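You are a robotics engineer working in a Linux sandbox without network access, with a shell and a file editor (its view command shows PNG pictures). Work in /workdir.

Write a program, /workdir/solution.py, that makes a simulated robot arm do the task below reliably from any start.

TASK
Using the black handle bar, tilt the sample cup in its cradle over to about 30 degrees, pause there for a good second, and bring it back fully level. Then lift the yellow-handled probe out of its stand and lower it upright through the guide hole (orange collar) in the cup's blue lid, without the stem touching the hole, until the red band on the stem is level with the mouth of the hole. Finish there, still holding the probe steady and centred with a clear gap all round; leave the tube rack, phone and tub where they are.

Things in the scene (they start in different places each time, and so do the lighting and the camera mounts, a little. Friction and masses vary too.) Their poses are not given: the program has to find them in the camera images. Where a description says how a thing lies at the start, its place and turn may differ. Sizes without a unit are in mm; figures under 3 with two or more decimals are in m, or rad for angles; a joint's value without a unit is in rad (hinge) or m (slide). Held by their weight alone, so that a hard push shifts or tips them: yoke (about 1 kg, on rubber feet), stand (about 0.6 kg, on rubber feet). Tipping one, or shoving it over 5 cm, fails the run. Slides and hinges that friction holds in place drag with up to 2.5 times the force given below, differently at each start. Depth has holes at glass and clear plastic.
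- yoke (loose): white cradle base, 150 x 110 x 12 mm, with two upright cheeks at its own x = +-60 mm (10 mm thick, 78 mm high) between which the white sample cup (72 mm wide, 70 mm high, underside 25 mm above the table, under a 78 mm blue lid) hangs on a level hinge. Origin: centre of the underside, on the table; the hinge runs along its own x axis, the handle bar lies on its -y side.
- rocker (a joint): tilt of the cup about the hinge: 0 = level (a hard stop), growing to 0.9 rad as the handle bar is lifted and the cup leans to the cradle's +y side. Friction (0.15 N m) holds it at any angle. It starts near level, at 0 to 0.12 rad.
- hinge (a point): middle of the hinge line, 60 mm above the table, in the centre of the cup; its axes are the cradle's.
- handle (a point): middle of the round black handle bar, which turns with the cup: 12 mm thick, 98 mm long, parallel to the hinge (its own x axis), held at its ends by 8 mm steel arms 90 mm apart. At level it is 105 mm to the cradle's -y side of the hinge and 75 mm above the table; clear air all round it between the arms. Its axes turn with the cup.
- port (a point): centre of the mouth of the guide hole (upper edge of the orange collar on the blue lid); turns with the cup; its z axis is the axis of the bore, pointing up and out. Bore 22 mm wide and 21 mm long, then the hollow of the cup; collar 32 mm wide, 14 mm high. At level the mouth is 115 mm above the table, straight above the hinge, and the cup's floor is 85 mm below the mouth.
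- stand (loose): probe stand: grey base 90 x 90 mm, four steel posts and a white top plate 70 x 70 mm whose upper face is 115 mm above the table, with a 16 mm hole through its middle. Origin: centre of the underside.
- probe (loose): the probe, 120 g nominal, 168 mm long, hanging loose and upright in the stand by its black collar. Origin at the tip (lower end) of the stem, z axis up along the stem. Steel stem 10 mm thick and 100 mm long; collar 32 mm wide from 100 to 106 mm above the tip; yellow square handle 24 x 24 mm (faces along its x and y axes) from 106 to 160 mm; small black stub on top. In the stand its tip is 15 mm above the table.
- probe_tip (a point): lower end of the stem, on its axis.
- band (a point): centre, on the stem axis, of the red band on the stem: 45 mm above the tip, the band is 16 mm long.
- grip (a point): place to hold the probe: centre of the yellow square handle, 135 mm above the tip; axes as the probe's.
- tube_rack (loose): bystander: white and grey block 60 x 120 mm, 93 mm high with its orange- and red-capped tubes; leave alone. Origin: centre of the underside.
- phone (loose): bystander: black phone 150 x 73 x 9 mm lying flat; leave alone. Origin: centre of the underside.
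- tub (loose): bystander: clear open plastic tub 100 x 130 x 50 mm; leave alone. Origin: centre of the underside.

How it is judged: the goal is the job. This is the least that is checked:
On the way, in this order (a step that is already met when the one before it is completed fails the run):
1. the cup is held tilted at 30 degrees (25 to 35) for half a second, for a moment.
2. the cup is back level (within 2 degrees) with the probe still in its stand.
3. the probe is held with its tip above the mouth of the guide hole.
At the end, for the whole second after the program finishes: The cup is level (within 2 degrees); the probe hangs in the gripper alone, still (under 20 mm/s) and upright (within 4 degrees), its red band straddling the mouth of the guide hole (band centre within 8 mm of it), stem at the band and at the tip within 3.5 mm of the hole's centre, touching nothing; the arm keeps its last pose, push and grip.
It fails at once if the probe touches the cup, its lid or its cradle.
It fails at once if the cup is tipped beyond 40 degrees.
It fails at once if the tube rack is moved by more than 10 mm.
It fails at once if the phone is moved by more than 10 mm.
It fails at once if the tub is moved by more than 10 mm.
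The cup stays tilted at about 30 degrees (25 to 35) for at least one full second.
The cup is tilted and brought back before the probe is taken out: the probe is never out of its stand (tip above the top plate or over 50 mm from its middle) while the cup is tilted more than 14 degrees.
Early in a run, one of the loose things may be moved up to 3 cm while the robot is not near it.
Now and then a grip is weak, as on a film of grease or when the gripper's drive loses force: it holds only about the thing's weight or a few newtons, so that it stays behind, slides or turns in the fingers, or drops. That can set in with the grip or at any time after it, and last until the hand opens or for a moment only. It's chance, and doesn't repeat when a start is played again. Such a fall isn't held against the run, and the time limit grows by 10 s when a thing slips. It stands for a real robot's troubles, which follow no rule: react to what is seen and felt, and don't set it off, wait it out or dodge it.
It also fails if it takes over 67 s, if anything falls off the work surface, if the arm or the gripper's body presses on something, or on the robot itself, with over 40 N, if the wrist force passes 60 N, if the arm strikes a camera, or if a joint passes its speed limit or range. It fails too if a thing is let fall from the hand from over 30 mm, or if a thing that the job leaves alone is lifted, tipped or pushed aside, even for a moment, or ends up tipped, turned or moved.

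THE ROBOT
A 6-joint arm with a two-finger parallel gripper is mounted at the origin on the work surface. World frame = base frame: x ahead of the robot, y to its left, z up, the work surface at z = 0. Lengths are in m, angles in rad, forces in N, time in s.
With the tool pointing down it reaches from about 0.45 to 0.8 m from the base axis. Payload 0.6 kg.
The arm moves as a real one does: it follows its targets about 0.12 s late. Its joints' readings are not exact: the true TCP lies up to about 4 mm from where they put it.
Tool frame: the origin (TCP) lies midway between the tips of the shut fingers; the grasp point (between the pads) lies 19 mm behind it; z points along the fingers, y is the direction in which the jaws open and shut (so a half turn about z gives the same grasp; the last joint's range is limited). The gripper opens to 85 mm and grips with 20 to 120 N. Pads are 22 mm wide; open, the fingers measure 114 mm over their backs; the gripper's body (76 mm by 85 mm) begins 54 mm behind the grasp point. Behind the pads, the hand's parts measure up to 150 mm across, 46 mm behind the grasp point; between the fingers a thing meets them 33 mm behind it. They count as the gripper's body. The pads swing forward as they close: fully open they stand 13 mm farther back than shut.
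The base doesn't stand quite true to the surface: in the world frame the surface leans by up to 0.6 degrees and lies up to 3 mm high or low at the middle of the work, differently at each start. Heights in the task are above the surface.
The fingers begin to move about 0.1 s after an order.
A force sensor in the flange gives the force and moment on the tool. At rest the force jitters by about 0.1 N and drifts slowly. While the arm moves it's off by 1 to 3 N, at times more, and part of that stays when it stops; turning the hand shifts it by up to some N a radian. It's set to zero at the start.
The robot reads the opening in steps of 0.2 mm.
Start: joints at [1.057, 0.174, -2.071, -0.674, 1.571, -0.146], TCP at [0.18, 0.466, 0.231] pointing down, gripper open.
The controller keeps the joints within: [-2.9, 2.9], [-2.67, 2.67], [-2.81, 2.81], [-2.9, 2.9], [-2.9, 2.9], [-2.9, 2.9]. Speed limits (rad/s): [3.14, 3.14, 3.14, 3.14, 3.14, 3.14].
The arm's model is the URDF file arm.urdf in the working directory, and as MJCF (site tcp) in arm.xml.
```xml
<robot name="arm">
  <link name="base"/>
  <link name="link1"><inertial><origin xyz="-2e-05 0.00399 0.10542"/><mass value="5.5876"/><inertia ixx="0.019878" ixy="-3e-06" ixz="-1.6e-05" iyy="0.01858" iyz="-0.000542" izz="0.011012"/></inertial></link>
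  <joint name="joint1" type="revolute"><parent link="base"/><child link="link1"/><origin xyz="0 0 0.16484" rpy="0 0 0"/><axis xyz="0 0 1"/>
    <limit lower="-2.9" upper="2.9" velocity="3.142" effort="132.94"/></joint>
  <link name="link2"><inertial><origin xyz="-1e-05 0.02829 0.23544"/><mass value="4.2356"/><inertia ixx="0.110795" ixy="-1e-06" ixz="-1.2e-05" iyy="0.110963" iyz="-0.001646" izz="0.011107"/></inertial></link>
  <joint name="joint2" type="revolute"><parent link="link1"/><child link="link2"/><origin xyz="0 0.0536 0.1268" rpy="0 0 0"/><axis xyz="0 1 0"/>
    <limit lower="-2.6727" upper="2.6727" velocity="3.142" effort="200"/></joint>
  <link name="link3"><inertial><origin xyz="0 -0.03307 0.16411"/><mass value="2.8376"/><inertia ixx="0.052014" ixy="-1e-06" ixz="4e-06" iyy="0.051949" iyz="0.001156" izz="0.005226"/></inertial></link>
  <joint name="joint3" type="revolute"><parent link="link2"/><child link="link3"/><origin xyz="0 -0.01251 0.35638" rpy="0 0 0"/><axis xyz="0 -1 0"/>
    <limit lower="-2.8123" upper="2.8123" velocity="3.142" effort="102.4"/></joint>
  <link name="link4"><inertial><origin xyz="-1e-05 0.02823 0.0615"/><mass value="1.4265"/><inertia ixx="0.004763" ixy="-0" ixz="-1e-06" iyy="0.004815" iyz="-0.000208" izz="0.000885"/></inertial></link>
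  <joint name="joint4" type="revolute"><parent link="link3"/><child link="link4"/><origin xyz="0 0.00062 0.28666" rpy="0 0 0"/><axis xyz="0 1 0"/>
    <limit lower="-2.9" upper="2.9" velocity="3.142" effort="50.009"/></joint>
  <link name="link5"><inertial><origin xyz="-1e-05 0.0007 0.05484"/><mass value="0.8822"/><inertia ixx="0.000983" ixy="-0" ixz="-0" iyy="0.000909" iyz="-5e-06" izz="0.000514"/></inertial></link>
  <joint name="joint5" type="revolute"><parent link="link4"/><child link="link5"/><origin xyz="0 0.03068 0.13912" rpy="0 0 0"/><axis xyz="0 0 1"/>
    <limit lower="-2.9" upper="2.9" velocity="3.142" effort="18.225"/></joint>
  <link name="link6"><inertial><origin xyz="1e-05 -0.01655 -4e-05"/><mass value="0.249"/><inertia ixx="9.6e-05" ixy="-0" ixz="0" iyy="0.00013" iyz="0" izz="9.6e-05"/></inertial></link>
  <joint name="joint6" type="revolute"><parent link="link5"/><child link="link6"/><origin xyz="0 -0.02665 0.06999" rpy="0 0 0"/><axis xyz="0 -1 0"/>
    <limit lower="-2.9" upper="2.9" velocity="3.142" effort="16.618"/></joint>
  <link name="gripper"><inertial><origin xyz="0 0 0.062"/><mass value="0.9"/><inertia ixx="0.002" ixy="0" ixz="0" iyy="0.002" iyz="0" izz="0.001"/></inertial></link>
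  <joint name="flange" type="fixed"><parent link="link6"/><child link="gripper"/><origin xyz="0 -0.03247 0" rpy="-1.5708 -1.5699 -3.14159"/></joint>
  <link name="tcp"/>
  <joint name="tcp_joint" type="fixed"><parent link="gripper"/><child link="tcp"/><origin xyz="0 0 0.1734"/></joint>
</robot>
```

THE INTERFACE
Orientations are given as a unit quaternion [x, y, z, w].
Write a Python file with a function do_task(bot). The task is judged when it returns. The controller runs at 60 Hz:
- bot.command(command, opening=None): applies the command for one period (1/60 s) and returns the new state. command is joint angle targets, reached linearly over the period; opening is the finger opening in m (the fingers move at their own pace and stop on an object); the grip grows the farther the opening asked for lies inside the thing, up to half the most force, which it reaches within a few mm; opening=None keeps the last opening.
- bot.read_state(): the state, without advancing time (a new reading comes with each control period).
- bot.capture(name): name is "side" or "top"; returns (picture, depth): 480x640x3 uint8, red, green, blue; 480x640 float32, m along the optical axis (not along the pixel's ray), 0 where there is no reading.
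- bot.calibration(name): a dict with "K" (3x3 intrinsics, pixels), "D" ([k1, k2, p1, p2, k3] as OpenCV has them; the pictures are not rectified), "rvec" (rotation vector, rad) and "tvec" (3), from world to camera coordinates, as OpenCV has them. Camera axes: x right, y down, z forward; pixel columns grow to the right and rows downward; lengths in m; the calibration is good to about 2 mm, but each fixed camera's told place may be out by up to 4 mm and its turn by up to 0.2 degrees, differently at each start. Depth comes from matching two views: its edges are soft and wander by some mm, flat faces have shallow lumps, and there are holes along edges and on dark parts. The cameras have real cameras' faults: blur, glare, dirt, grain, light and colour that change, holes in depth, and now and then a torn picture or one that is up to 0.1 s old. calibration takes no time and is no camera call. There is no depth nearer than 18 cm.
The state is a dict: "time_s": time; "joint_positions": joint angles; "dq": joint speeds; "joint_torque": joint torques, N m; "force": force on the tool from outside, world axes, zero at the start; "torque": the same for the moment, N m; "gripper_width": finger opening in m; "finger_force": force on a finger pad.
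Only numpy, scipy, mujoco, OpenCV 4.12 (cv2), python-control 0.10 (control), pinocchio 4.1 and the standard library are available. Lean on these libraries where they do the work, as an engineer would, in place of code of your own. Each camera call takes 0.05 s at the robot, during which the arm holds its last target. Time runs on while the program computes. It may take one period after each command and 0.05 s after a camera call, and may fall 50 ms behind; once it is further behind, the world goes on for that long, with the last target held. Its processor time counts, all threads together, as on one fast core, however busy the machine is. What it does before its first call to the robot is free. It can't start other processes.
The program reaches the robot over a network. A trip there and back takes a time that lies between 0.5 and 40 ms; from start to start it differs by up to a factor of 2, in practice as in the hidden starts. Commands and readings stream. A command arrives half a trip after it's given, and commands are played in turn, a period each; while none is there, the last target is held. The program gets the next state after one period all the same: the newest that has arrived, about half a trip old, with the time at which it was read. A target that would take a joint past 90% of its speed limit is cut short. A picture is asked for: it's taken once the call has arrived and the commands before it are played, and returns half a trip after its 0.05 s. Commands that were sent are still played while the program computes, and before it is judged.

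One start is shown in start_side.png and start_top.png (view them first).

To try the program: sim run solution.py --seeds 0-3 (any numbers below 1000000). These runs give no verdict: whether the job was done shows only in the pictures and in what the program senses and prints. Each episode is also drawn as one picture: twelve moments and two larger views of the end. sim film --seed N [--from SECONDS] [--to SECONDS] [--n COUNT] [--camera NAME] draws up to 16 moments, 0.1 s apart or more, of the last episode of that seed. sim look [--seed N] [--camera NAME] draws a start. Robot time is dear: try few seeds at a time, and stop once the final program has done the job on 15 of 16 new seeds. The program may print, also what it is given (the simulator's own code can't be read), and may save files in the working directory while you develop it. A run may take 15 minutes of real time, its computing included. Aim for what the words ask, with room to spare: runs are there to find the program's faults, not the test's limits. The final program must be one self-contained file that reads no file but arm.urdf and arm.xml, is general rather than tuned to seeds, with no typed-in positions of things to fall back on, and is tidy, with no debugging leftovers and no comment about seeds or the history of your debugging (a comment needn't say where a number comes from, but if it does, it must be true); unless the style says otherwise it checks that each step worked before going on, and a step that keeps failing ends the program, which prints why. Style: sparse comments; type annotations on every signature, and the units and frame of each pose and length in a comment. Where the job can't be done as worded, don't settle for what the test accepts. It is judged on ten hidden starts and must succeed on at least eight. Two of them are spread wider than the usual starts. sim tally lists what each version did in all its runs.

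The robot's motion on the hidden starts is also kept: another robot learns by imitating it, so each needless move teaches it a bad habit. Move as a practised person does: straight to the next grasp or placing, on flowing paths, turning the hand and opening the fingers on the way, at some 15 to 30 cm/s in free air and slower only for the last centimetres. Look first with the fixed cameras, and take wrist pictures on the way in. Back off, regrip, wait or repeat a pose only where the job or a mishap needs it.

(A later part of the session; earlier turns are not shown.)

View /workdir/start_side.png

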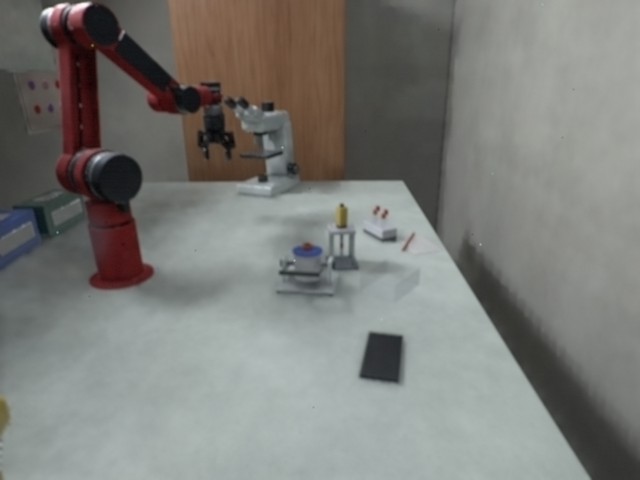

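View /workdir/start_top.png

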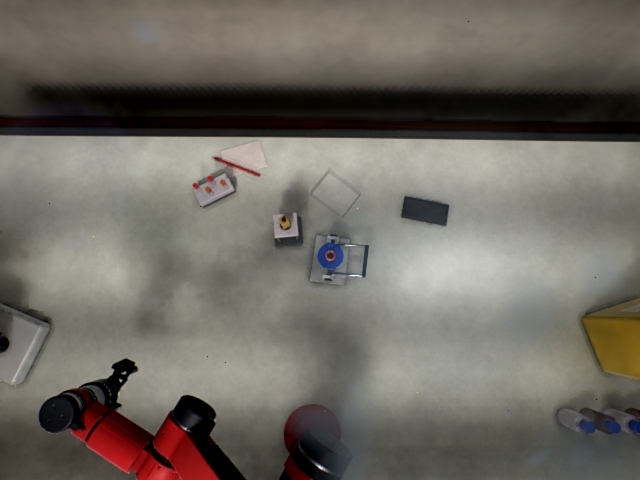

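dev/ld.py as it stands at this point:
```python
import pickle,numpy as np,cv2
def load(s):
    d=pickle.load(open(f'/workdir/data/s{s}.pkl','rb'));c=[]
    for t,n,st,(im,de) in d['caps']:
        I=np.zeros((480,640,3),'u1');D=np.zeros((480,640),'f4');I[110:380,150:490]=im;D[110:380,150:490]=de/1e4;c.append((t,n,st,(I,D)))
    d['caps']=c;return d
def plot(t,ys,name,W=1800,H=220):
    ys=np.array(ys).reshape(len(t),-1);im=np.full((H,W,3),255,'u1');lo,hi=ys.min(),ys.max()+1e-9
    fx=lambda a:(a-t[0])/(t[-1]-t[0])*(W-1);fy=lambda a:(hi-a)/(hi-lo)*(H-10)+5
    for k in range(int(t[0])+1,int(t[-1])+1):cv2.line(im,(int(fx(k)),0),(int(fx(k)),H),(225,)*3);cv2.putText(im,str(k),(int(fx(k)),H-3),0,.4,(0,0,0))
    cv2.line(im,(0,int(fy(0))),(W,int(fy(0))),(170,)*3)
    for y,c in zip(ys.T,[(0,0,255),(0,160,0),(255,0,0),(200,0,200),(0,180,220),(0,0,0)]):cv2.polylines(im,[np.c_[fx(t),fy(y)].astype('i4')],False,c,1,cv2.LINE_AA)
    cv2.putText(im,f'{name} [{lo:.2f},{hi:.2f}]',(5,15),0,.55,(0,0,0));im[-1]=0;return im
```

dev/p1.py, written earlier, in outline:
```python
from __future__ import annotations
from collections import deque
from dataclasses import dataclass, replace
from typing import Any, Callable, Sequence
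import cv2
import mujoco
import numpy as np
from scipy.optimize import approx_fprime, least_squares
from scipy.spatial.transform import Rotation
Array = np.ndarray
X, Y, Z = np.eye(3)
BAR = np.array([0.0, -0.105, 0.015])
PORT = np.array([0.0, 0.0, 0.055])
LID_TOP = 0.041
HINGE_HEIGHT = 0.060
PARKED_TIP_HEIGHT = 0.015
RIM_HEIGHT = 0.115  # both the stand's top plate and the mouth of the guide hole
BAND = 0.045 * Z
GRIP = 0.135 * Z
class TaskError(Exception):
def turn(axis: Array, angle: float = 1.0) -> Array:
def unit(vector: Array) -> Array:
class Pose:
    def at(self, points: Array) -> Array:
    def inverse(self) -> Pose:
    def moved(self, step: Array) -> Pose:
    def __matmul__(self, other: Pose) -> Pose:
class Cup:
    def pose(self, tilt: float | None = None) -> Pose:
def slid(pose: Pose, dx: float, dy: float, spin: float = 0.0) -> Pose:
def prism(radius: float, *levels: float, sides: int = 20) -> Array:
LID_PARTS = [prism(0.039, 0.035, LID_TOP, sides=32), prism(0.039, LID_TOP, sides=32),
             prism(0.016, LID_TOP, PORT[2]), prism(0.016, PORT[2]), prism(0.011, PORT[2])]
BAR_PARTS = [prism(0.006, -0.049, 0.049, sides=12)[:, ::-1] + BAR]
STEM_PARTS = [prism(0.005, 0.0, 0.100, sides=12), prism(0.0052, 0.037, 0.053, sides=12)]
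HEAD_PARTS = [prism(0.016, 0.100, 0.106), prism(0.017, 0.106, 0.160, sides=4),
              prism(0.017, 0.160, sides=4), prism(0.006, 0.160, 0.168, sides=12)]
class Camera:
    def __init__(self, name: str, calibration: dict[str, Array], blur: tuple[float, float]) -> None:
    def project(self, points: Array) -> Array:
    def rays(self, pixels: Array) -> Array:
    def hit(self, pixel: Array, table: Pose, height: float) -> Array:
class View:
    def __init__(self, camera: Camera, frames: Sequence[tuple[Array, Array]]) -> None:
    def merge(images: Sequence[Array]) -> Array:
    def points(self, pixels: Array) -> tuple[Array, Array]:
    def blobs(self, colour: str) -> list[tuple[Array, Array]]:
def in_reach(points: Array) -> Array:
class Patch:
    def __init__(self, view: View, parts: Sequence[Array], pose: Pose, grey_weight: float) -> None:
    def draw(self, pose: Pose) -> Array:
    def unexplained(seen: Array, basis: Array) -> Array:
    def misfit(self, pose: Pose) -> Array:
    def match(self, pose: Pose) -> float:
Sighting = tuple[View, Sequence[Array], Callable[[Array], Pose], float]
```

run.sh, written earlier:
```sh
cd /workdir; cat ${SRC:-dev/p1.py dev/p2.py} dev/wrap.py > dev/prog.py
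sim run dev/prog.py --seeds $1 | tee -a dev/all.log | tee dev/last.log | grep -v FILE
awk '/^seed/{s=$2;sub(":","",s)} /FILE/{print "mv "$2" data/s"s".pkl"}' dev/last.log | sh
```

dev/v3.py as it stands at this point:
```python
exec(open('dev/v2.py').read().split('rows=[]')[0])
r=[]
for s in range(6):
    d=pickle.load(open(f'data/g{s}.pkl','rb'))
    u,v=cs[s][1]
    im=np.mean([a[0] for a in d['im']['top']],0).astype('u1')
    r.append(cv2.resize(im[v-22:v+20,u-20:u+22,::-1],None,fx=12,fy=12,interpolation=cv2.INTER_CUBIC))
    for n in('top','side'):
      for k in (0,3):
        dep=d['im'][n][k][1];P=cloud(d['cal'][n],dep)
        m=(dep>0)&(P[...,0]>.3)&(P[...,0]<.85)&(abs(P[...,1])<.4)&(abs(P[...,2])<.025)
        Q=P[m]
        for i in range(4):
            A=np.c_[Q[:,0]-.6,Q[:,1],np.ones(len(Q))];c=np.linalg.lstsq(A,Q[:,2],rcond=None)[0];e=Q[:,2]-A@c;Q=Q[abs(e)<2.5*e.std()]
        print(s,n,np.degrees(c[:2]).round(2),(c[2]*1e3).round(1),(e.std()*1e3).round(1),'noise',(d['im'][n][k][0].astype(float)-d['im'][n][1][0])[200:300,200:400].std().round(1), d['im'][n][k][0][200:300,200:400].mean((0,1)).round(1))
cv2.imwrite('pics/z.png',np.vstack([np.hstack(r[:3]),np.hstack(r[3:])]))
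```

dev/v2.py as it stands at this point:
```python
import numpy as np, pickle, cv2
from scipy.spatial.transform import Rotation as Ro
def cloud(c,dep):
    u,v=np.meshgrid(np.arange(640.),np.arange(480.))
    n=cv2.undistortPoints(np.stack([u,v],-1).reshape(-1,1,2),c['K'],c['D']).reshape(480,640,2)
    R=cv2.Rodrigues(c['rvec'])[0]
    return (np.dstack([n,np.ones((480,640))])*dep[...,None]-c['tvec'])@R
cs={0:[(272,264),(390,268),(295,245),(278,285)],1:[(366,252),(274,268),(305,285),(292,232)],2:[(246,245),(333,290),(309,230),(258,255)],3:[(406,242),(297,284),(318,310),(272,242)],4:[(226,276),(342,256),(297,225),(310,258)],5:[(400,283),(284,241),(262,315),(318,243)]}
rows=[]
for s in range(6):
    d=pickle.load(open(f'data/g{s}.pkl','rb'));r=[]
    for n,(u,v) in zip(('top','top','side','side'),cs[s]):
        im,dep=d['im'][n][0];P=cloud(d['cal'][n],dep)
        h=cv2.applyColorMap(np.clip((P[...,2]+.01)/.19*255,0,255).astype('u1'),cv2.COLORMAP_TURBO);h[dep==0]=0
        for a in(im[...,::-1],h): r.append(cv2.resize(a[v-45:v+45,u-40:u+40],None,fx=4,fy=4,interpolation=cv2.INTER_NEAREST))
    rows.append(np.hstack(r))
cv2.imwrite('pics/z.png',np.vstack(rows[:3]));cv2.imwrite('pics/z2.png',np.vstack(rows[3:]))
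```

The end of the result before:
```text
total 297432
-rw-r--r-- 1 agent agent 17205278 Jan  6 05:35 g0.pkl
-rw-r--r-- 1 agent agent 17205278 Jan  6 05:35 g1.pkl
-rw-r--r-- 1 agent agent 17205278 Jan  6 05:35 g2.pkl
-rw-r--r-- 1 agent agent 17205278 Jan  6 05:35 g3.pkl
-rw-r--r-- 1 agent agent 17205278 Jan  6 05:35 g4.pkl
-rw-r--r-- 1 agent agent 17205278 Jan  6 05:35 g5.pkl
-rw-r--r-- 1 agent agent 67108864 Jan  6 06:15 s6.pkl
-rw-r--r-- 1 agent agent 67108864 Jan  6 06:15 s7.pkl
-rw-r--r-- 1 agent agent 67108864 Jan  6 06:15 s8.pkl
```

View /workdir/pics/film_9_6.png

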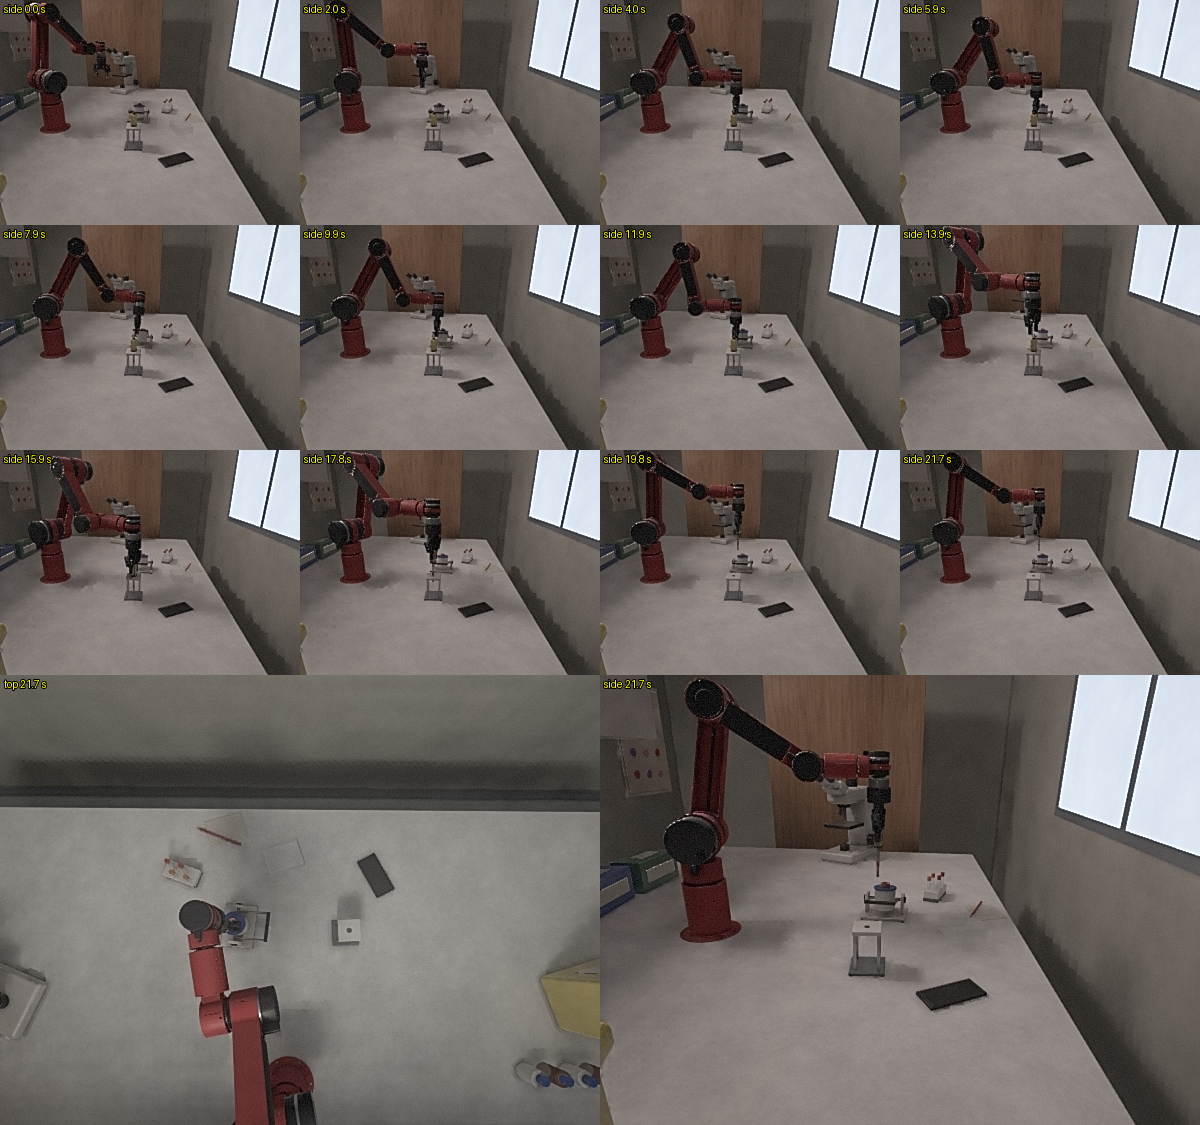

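```bash
cd /workdir; sed -i '/print(arm.goal.R/d' dev/p2.py; sh dev/run.sh 4-7
cat > dev/pl.py <<'E'
import sys;sys.path.insert(0,'dev')
from ld import *;import mujoco
m=mujoco.MjModel.from_xml_path('arm.xml');D=mujoco.MjData(m)
def fk(q):
    D.qpos[:]=q;mujoco.mj_kinematics(m,D);return D.site_xpos[0].copy()
L=load(sys.argv[1])['log']
if len(sys.argv)>2:L=[l for l in L if float(sys.argv[2])<l[2]['time_s']<float(sys.argv[3])]
t=np.array([l[2]['time_s'] for l in L]);g=lambda k:np.array([l[2][k] for l in L]);qc=np.array([l[0] for l in L]);q=g('joint_positions')
P=np.array([fk(a) for a in q]);C=np.array([fk(a) for a in qc])
cv2.imwrite(f'pics/pl{sys.argv[1]}.png',np.vstack([plot(t,(P-P[0])*1e3,'pos'),plot(t,np.clip((P-C)*1e3,-6,6),'pos err'),plot(t,np.clip((q-qc)*1e3,-10,10),'q err mrad'),plot(t,g('force'),'F',H=330),plot(t,g('torque'),'T'),plot(t,np.c_[np.minimum(g('gripper_width')*1e3,60),g('finger_force'),[min(l[1]*1e3,60) for l in L]],'w,ff,cmd')]))
E
cat > dev/cp.py <<'E'
import sys;sys.path.insert(0,'dev')
from ld import *;from p1 import *
rows=[]
for s in sys.argv[1:]:
  d=load(s);h=d['notes']['cup']['hinge']['p'];p=d['notes']['probe']['p']
  for n in('side','top'):
    cam=Camera(n,d['cal'][n],0);r=[]
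    for tag,c in(('hover',h-.04*Y),('grasp',h-.04*Y),('tilt',h-.04*Y),('tilt',p+.1*Z),('phover',h-.04*Y),('phover',p+.1*Z),('pgrasp',p+.1*Z),('above',h+.09*Z)):
        im=np.mean([a[3][0] for a in d['caps'] if a[:2]==(tag,n)],0).astype('u1');u,v=cam.project(c+.03*Z)[0].astype(int)
        r.append(cv2.resize(im[v-38:v+38,u-38:u+38,::-1],None,fx=4,fy=4,interpolation=cv2.INTER_CUBIC))
    rows.append(np.hstack(r))
cv2.imwrite('pics/z.png',np.vstack(rows[:4]));cv2.imwrite('pics/z2.png',np.vstack(rows[4:]))
E
python dev/pl.py 7; python dev/pl.py 6; python dev/cp.py 4 5 6 7
```

View /workdir/pics/pl7.png

View /workdir/pics/pl6.png

View /workdir/pics/z.png

View /workdir/pics/z2.png

```text
seed 4: ran (22.72 s, 0.16 s of it while the program computed)
  peaks (forces smoothed over 0.04 s; joint_speed as a share of its limit): {'wrist_N': 8.55, 'joint_speed': 0.34}
  printed:
    DBG register [-0.     -0.0005  0.0008  0.0121  0.0002  0.0056] [0.93 0.92 0.92 0.57]
    DBG probe [-0.0001  0.0001 -0.0388] 0.91
seed 5: ran (25.12 s, 0.18 s of it while the program computed)
  peaks (forces smoothed over 0.04 s; joint_speed as a share of its limit): {'wrist_N': 6.73, 'joint_speed': 0.28}
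  printed:
    DBG register [-0.     -0.0001 -0.0022  0.004   0.0003 -0.0013] [0.98 0.92 0.93 0.53]
    DBG probe [-6.000e-04  1.000e-04 -1.076e-01] 0.9
seed 6: ran (23.01 s, 0.19 s of it while the program computed)
  peaks (forces smoothed over 0.04 s; joint_speed as a share of its limit): {'wrist_N': 6.78, 'joint_speed': 0.33}
  printed:
    DBG register [-0.      0.0004  0.0008 -0.011   0.0034 -0.0014] [0.95 0.94 0.93 0.07]
    DBG probe [ 0.0002 -0.0002 -0.1049] 0.9
seed 7: ran (23.77 s, 0.16 s of it while the program computed)
  peaks (forces smoothed over 0.04 s; joint_speed as a share of its limit): {'wrist_N': 12.3, 'joint_speed': 0.39}
  printed:
    DBG register [-0.     -0.0001 -0.0018  0.0029 -0.0006  0.0024] [0.96 0.94 0.95 0.63]
    DBG probe [ 0.0002 -0.      0.0494] 0.93
seed 4 drawn, picture: /workdir/pics/film_13_4.png
seed 5 drawn, picture: /workdir/pics/film_13_5.png
seed 6 drawn, picture: /workdir/pics/film_13_6.png
seed 7 drawn, picture: /workdir/pics/film_13_7.png
4 run
```

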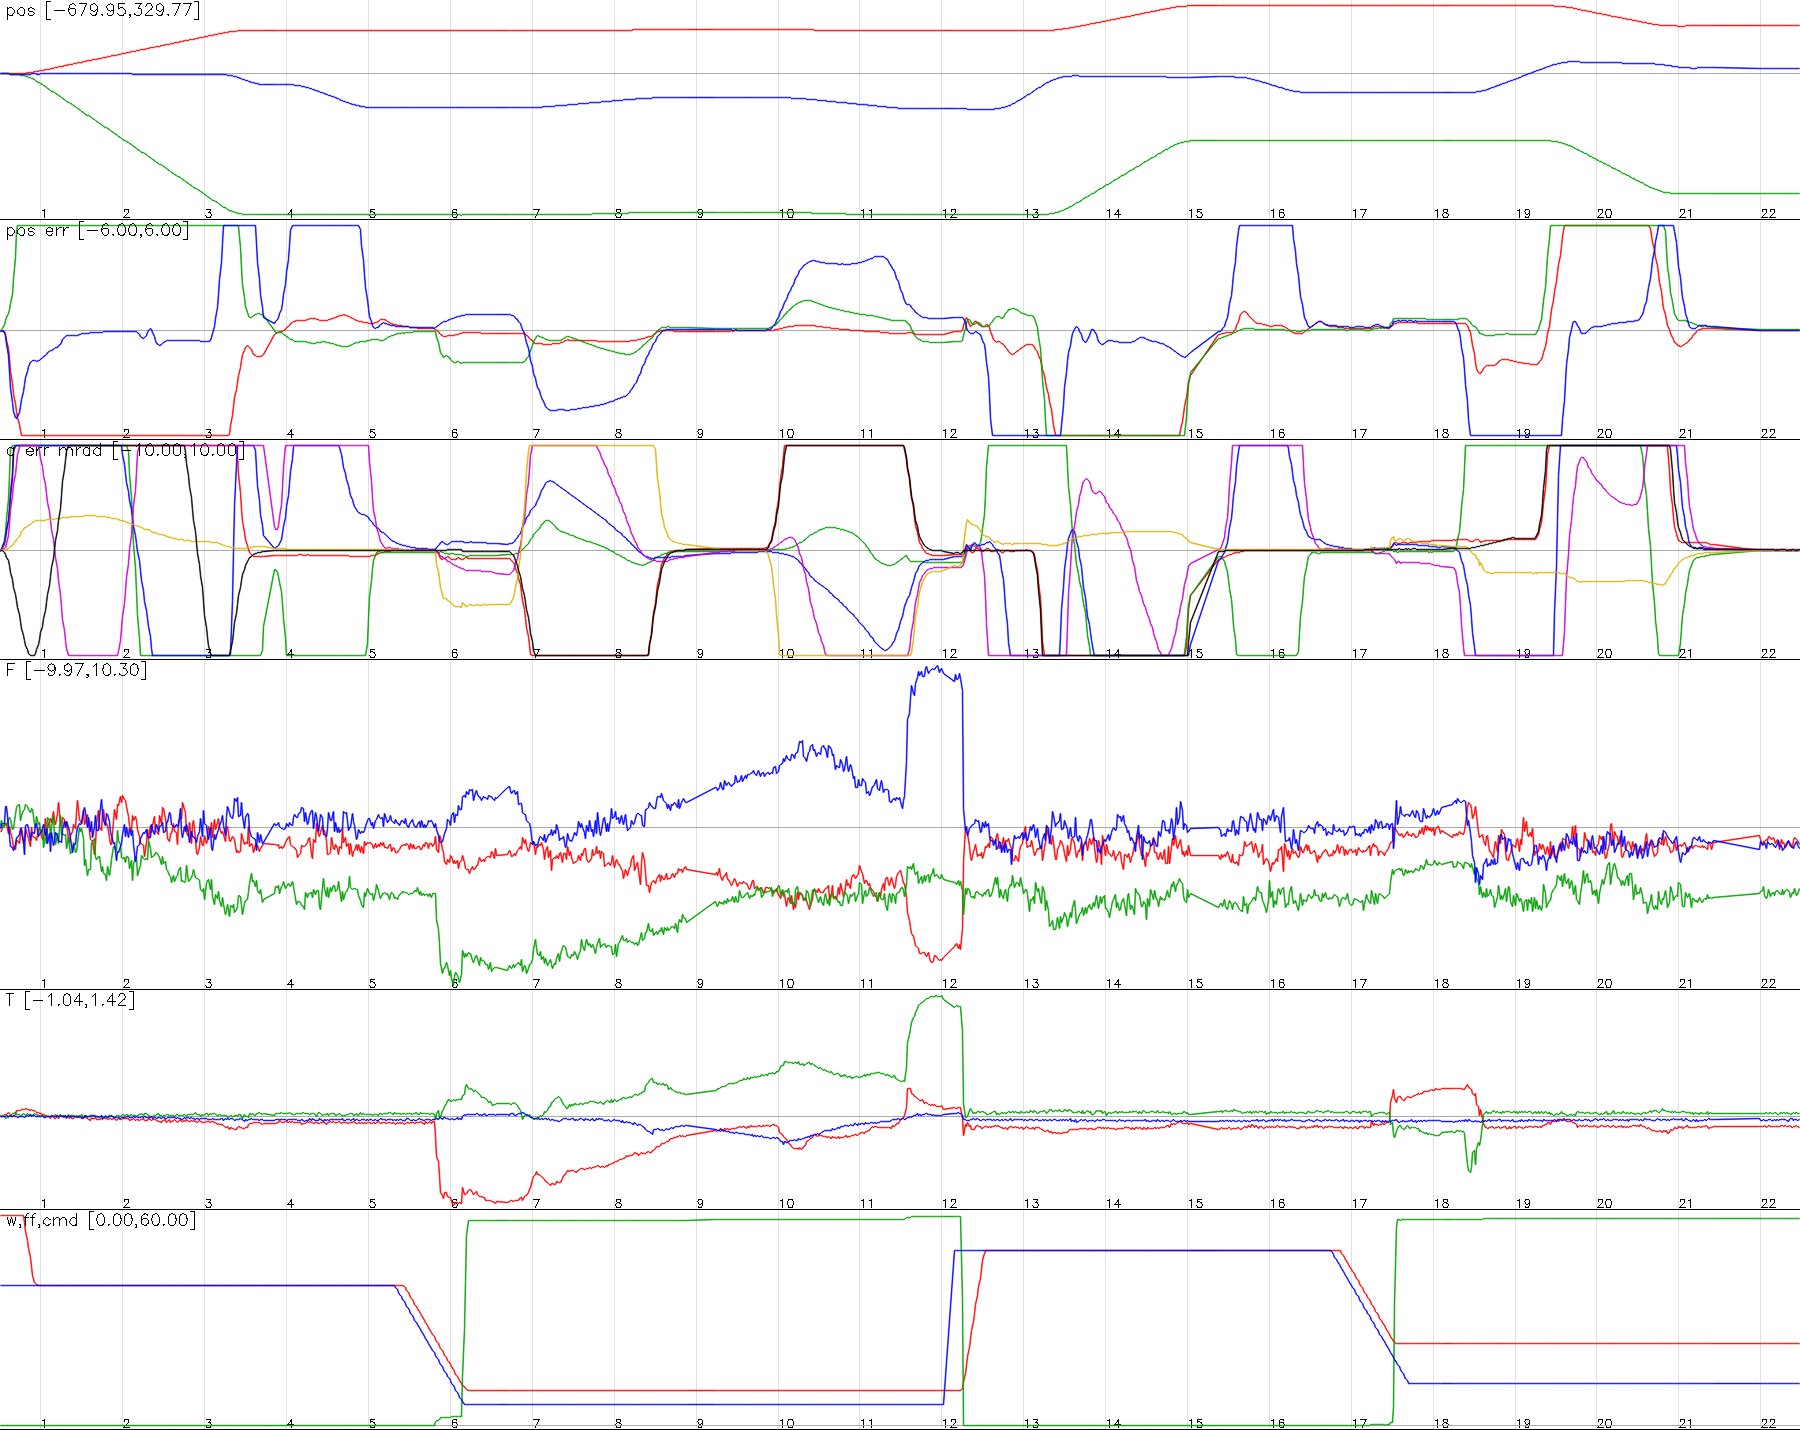

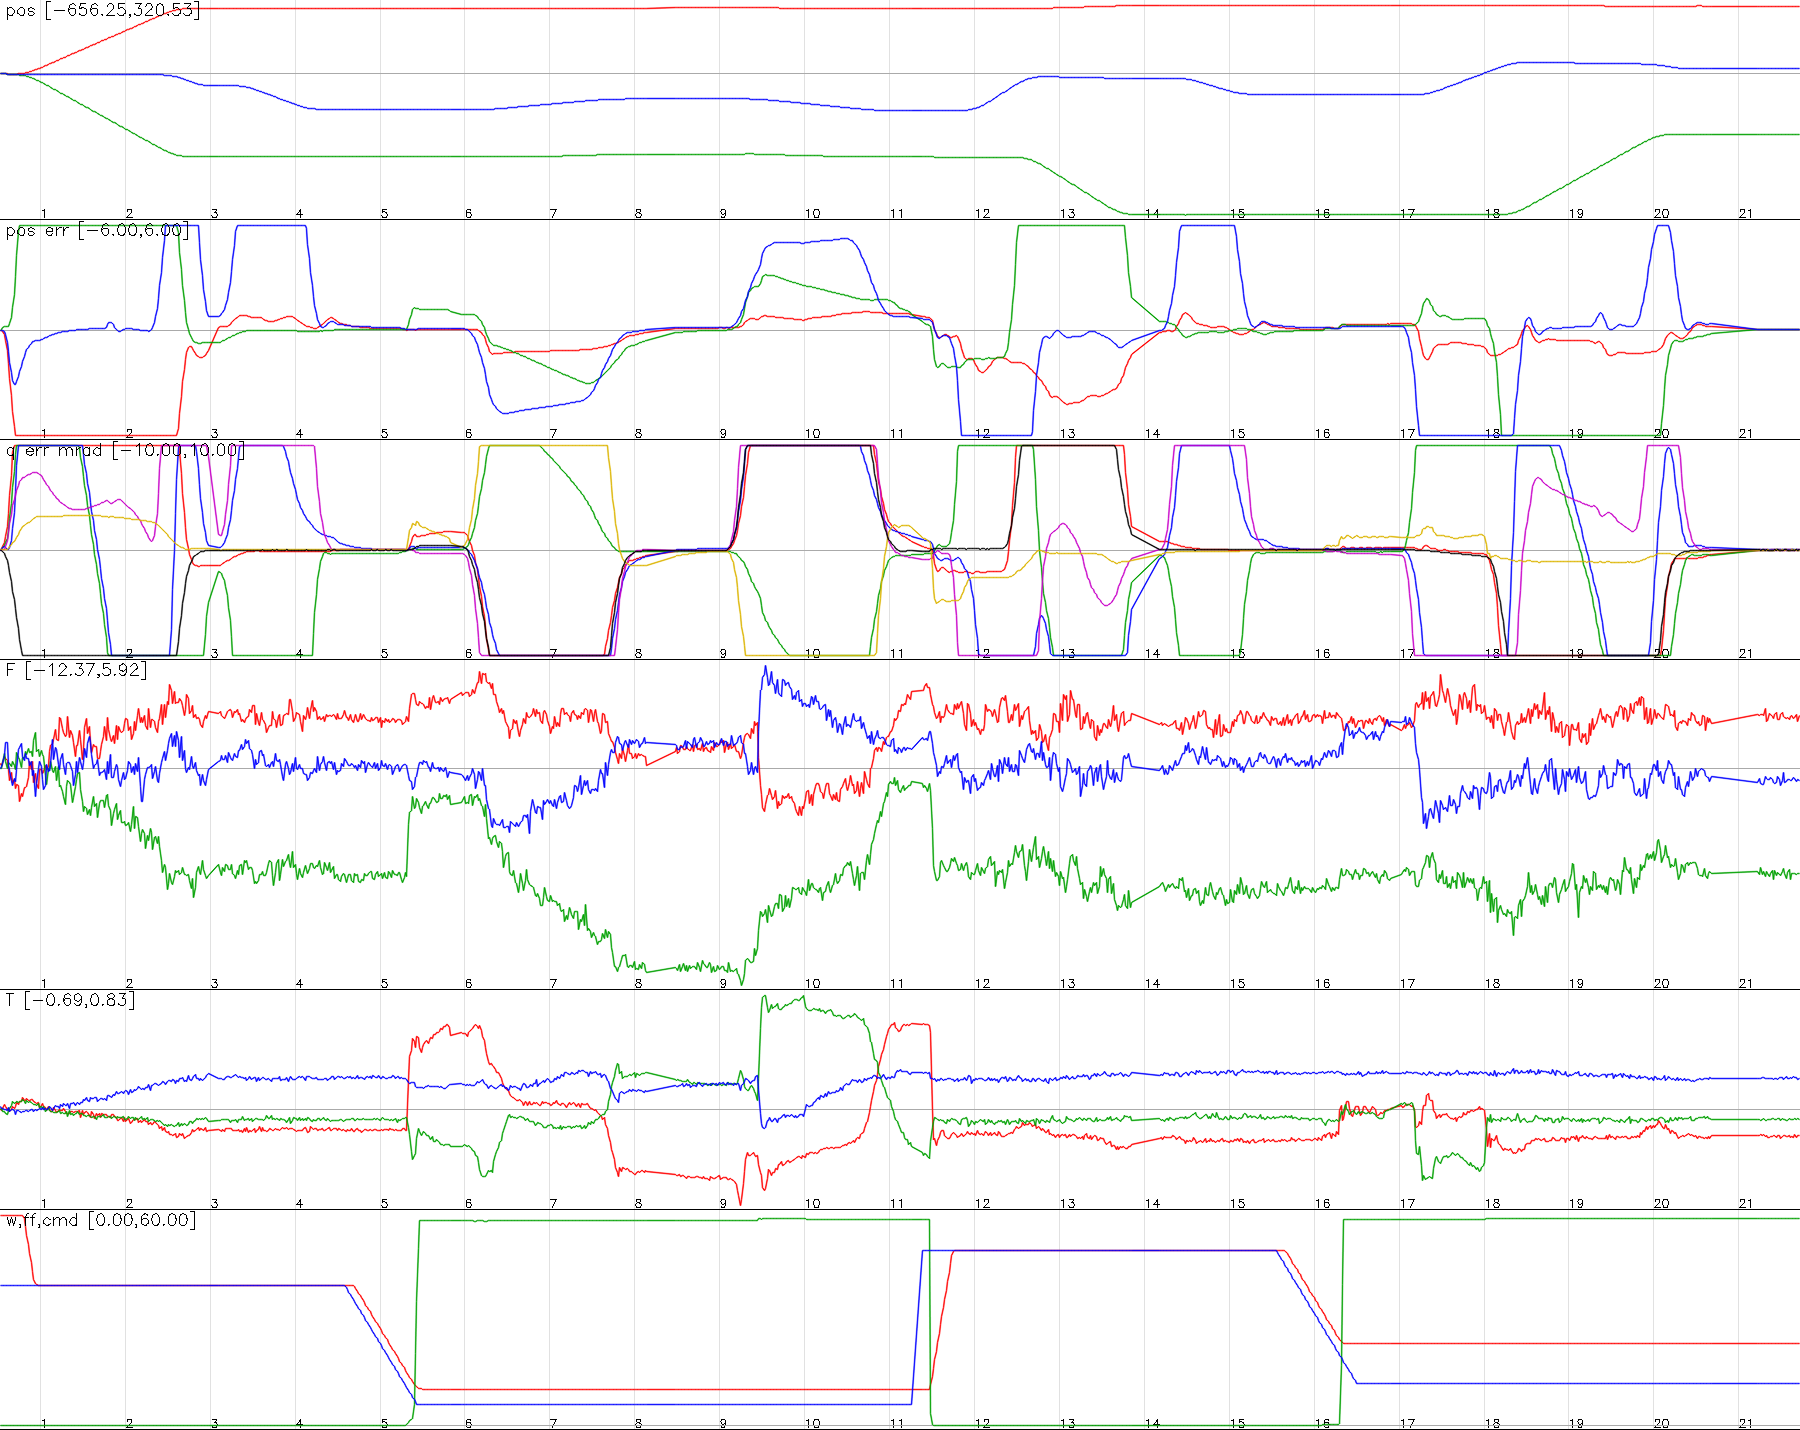

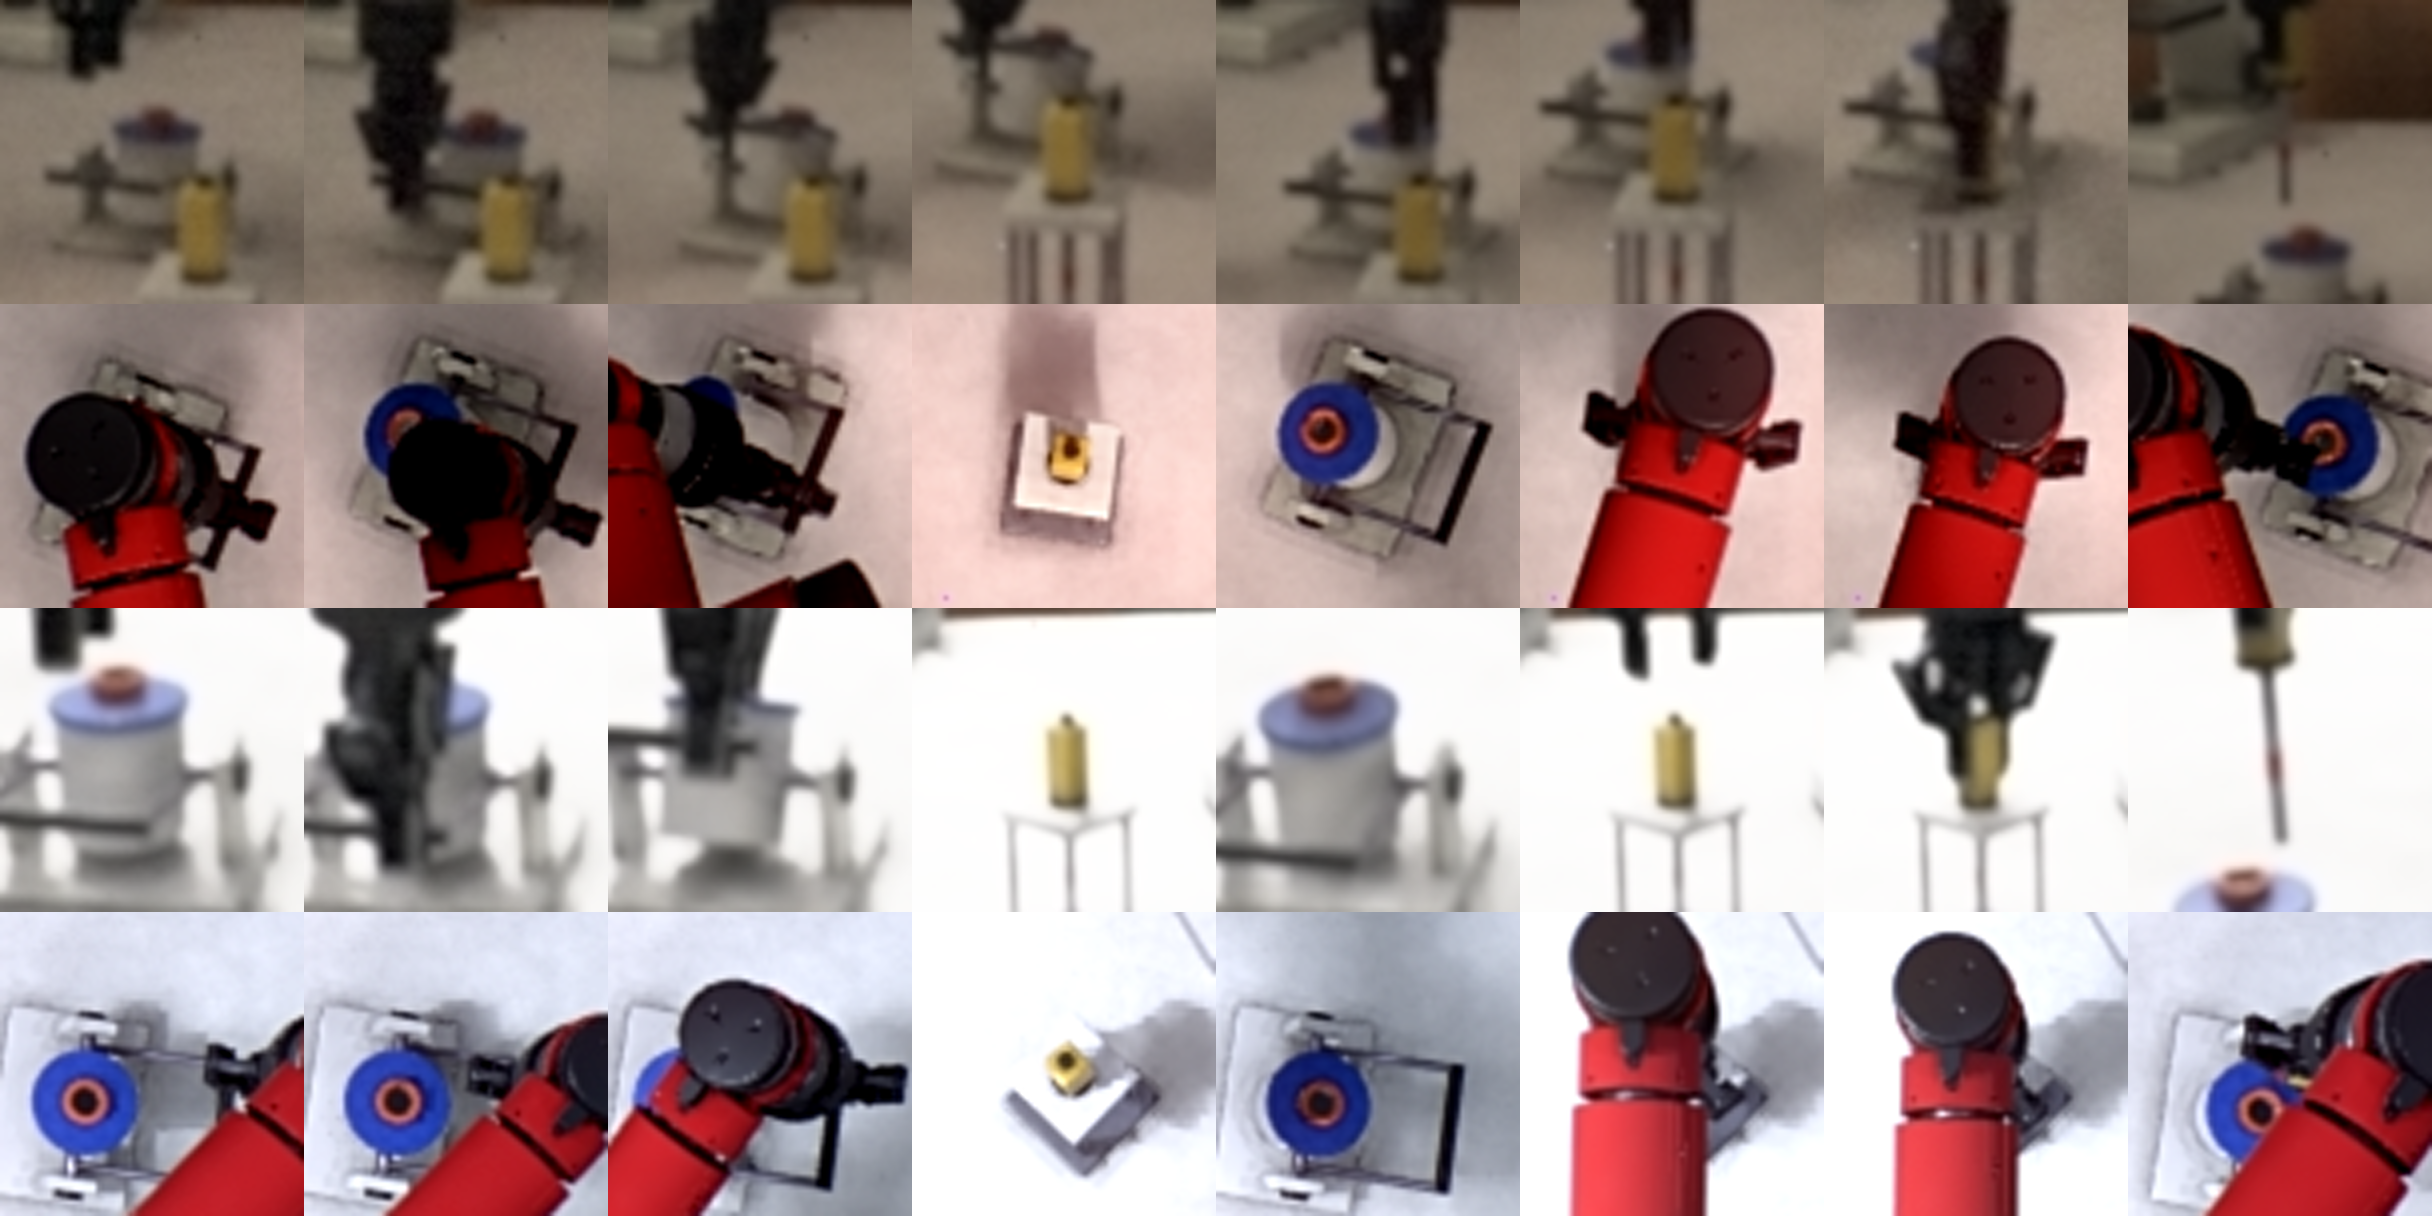

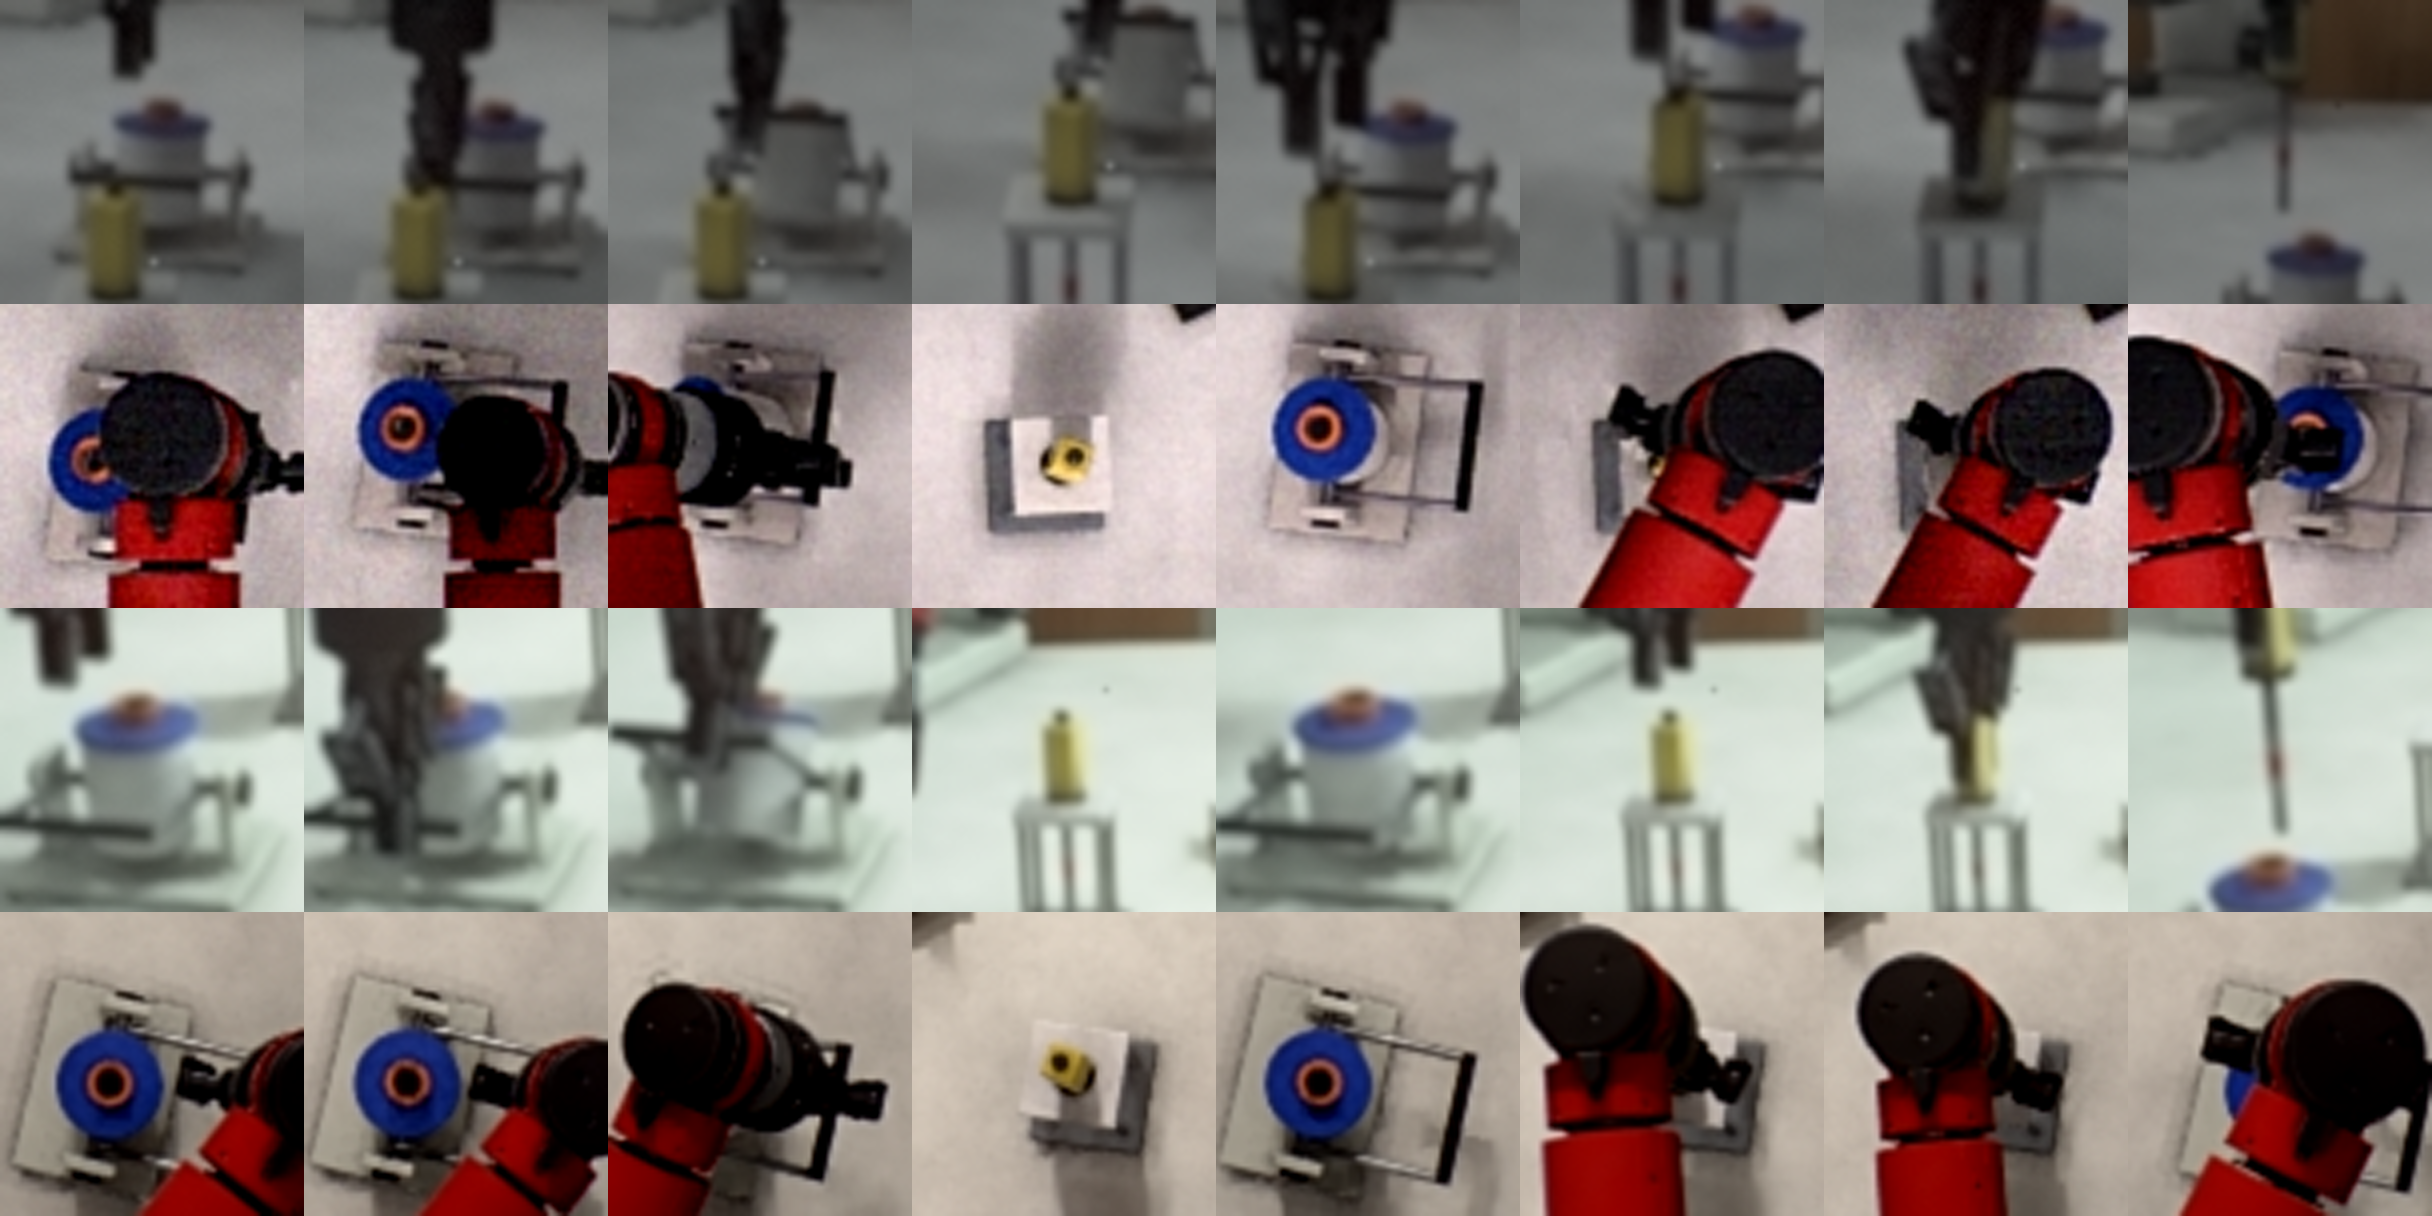

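```bash
cd /workdir; cat > dev/t2.py <<'E'
import os;os.environ['OMP_NUM_THREADS']=os.environ['OPENBLAS_NUM_THREADS']='1'
import sys;sys.path.insert(0,'dev')
from ld import *;from p1 import *
np.set_printoptions(precision=1,suppress=True)
for s in sys.argv[1:]:
    d=load(s);N=d['notes'];cams={}
    for c in N['cams']:
        k=Camera(c['name'],d['cal'][c['name']],c['blur']);k.pose=Pose(**c['pose']);cams[k.name]=k
    T=Pose(**N['table']);cup=Cup(Pose(**N['cup']['hinge']),N['cup']['tilt']);pr=Pose(**N['probe'])
    print(s,cup.hinge.p*1e3,cup.tilt)
    for tag in dict.fromkeys(c[0] for c in d['caps']):
        o=[]
        for n in cams:
            C=[c for c in d['caps'] if c[:2]==(tag,n)];v=View(cams[n],[c[3] for c in C]);l=spot_lid(v,T)
            if l is None:o.append(None);continue
            P=cup.pose(cup.tilt if tag in('start','hover','grasp') else 0);g=P.moved((l-P.at(LID_TOP*Z))*[1,1,0])
            x,m=fit([(v,LID_PARTS,lambda x:g.moved(np.r_[x,0]),.25)],[.02,.02],3)
            o.append((n,(g.p[:2]+x-P.p[:2])*1e3,round(m[0],2)))
        print('  ',tag,C[0][2]['time_s'],*o)
E
python dev/t2.py 4 5 6 7; sim film --seed 6 --from 2.4 --to 4.6 --n 12 --camera side
```

```text
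4 [479.1 284.6  61.2] 0.062344954860833864
   start 0.2167 ('top', array([-0.3, -1. ]), 0.94) None
   hover 2.6833 None None
   grasp 5.5417 ('top', array([18. , -9.9]), 0.95) None
   tilt 7.9667 ('top', array([44. , -0.1]), 0.68) None
   level 10.9917 ('top', array([19.3, -9.1]), 0.95) None
   phover 13.75 ('top', array([19.2, -9.1]), 0.94) None
   pgrasp 16.7083 ('top', array([19.3, -9.1]), 0.94) None
   above 20.6917 ('top', array([19.3, -8.9]), 0.93) None
5 [ 447.9 -257.3   57.9] 0.11533467282558588
   start 0.2167 ('top', array([-0. , -0.1]), 0.98) ('side', array([-0.3, -1.3]), 0.93)
   hover 4.4167 ('top', array([-25.7,  11.8]), 0.98) ('side', array([-26.2,  10.1]), 0.93)
   grasp 7.2833 ('top', array([-25.8,   5.2]), 0.97) ('side', array([ -7.9, -31.2]), 0.54)
   tilt 9.7083 None None
   level 12.7333 ('top', array([-26.2,   2.8]), 0.96) None
   phover 16.2167 ('top', array([-26.5,   3.7]), 0.95) ('side', array([-26.2,  -0.1]), 0.92)
   pgrasp 19.175 ('top', array([-26.6,   3.7]), 0.96) ('side', array([-26.7,   0.8]), 0.93)
   above 23.1 ('top', array([-26.6,   3.6]), 0.99) ('side', array([-26.7,   1.1]), 0.93)
6 [492.5 181.4  60.6] 0.04716911728571869
   start 0.2167 ('top', array([-0., -0.]), 0.95) None
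   hover 3.0833 ('top', array([ 0.6, -0.7]), 0.96) None
   grasp 5.9417 ('top', array([23.4, -3.4]), 0.96) None
   tilt 8.35 None None
   level 11.3667 ('top', array([23.9, -3.4]), 0.95) ('side', array([21.8, -0. ]), 0.86)
   phover 14.0583 ('top', array([23.8, -3.6]), 0.96) ('side', array([21.9,  1.8]), 0.87)
   pgrasp 17.0083 ('top', array([23.8, -3.7]), 0.95) ('side', array([28.9, -8.7]), 0.77)
   above 20.9917 ('top', array([23.5, -3.5]), 0.89) ('side', array([22.6,  2. ]), 0.92)
7 [ 408.3 -113.8   59. ] 0.05424258819152311
   start 0.2167 ('top', array([-0. , -0.1]), 0.96) ('side', array([ 0.8, -5.2]), 0.96)
   hover 3.8333 ('top', array([-14. ,  -7.5]), 0.95) ('side', array([-13.3, -12.8]), 0.93)
   grasp 6.6833 ('top', array([-13.2,  -3. ]), 0.95) ('side', array([ 12.9, -20.3]), 0.73)
   tilt 9.1083 None None
   level 12.1333 ('top', array([-13.4,  -2.4]), 0.94) ('side', array([ 12.3, -23.7]), 0.71)
   phover 15.2583 ('top', array([-12.7,  -0.1]), 0.94) ('side', array([-12.5,  -6.7]), 0.95)
   pgrasp 18.2167 ('top', array([-12.8,  -0.2]), 0.94) ('side', array([-12.7,  -6.3]), 0.96)
   above 21.75 None ('side', array([-12.3,  -6. ]), 0.95)
picture: /workdir/pics/part_0_6.png
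```

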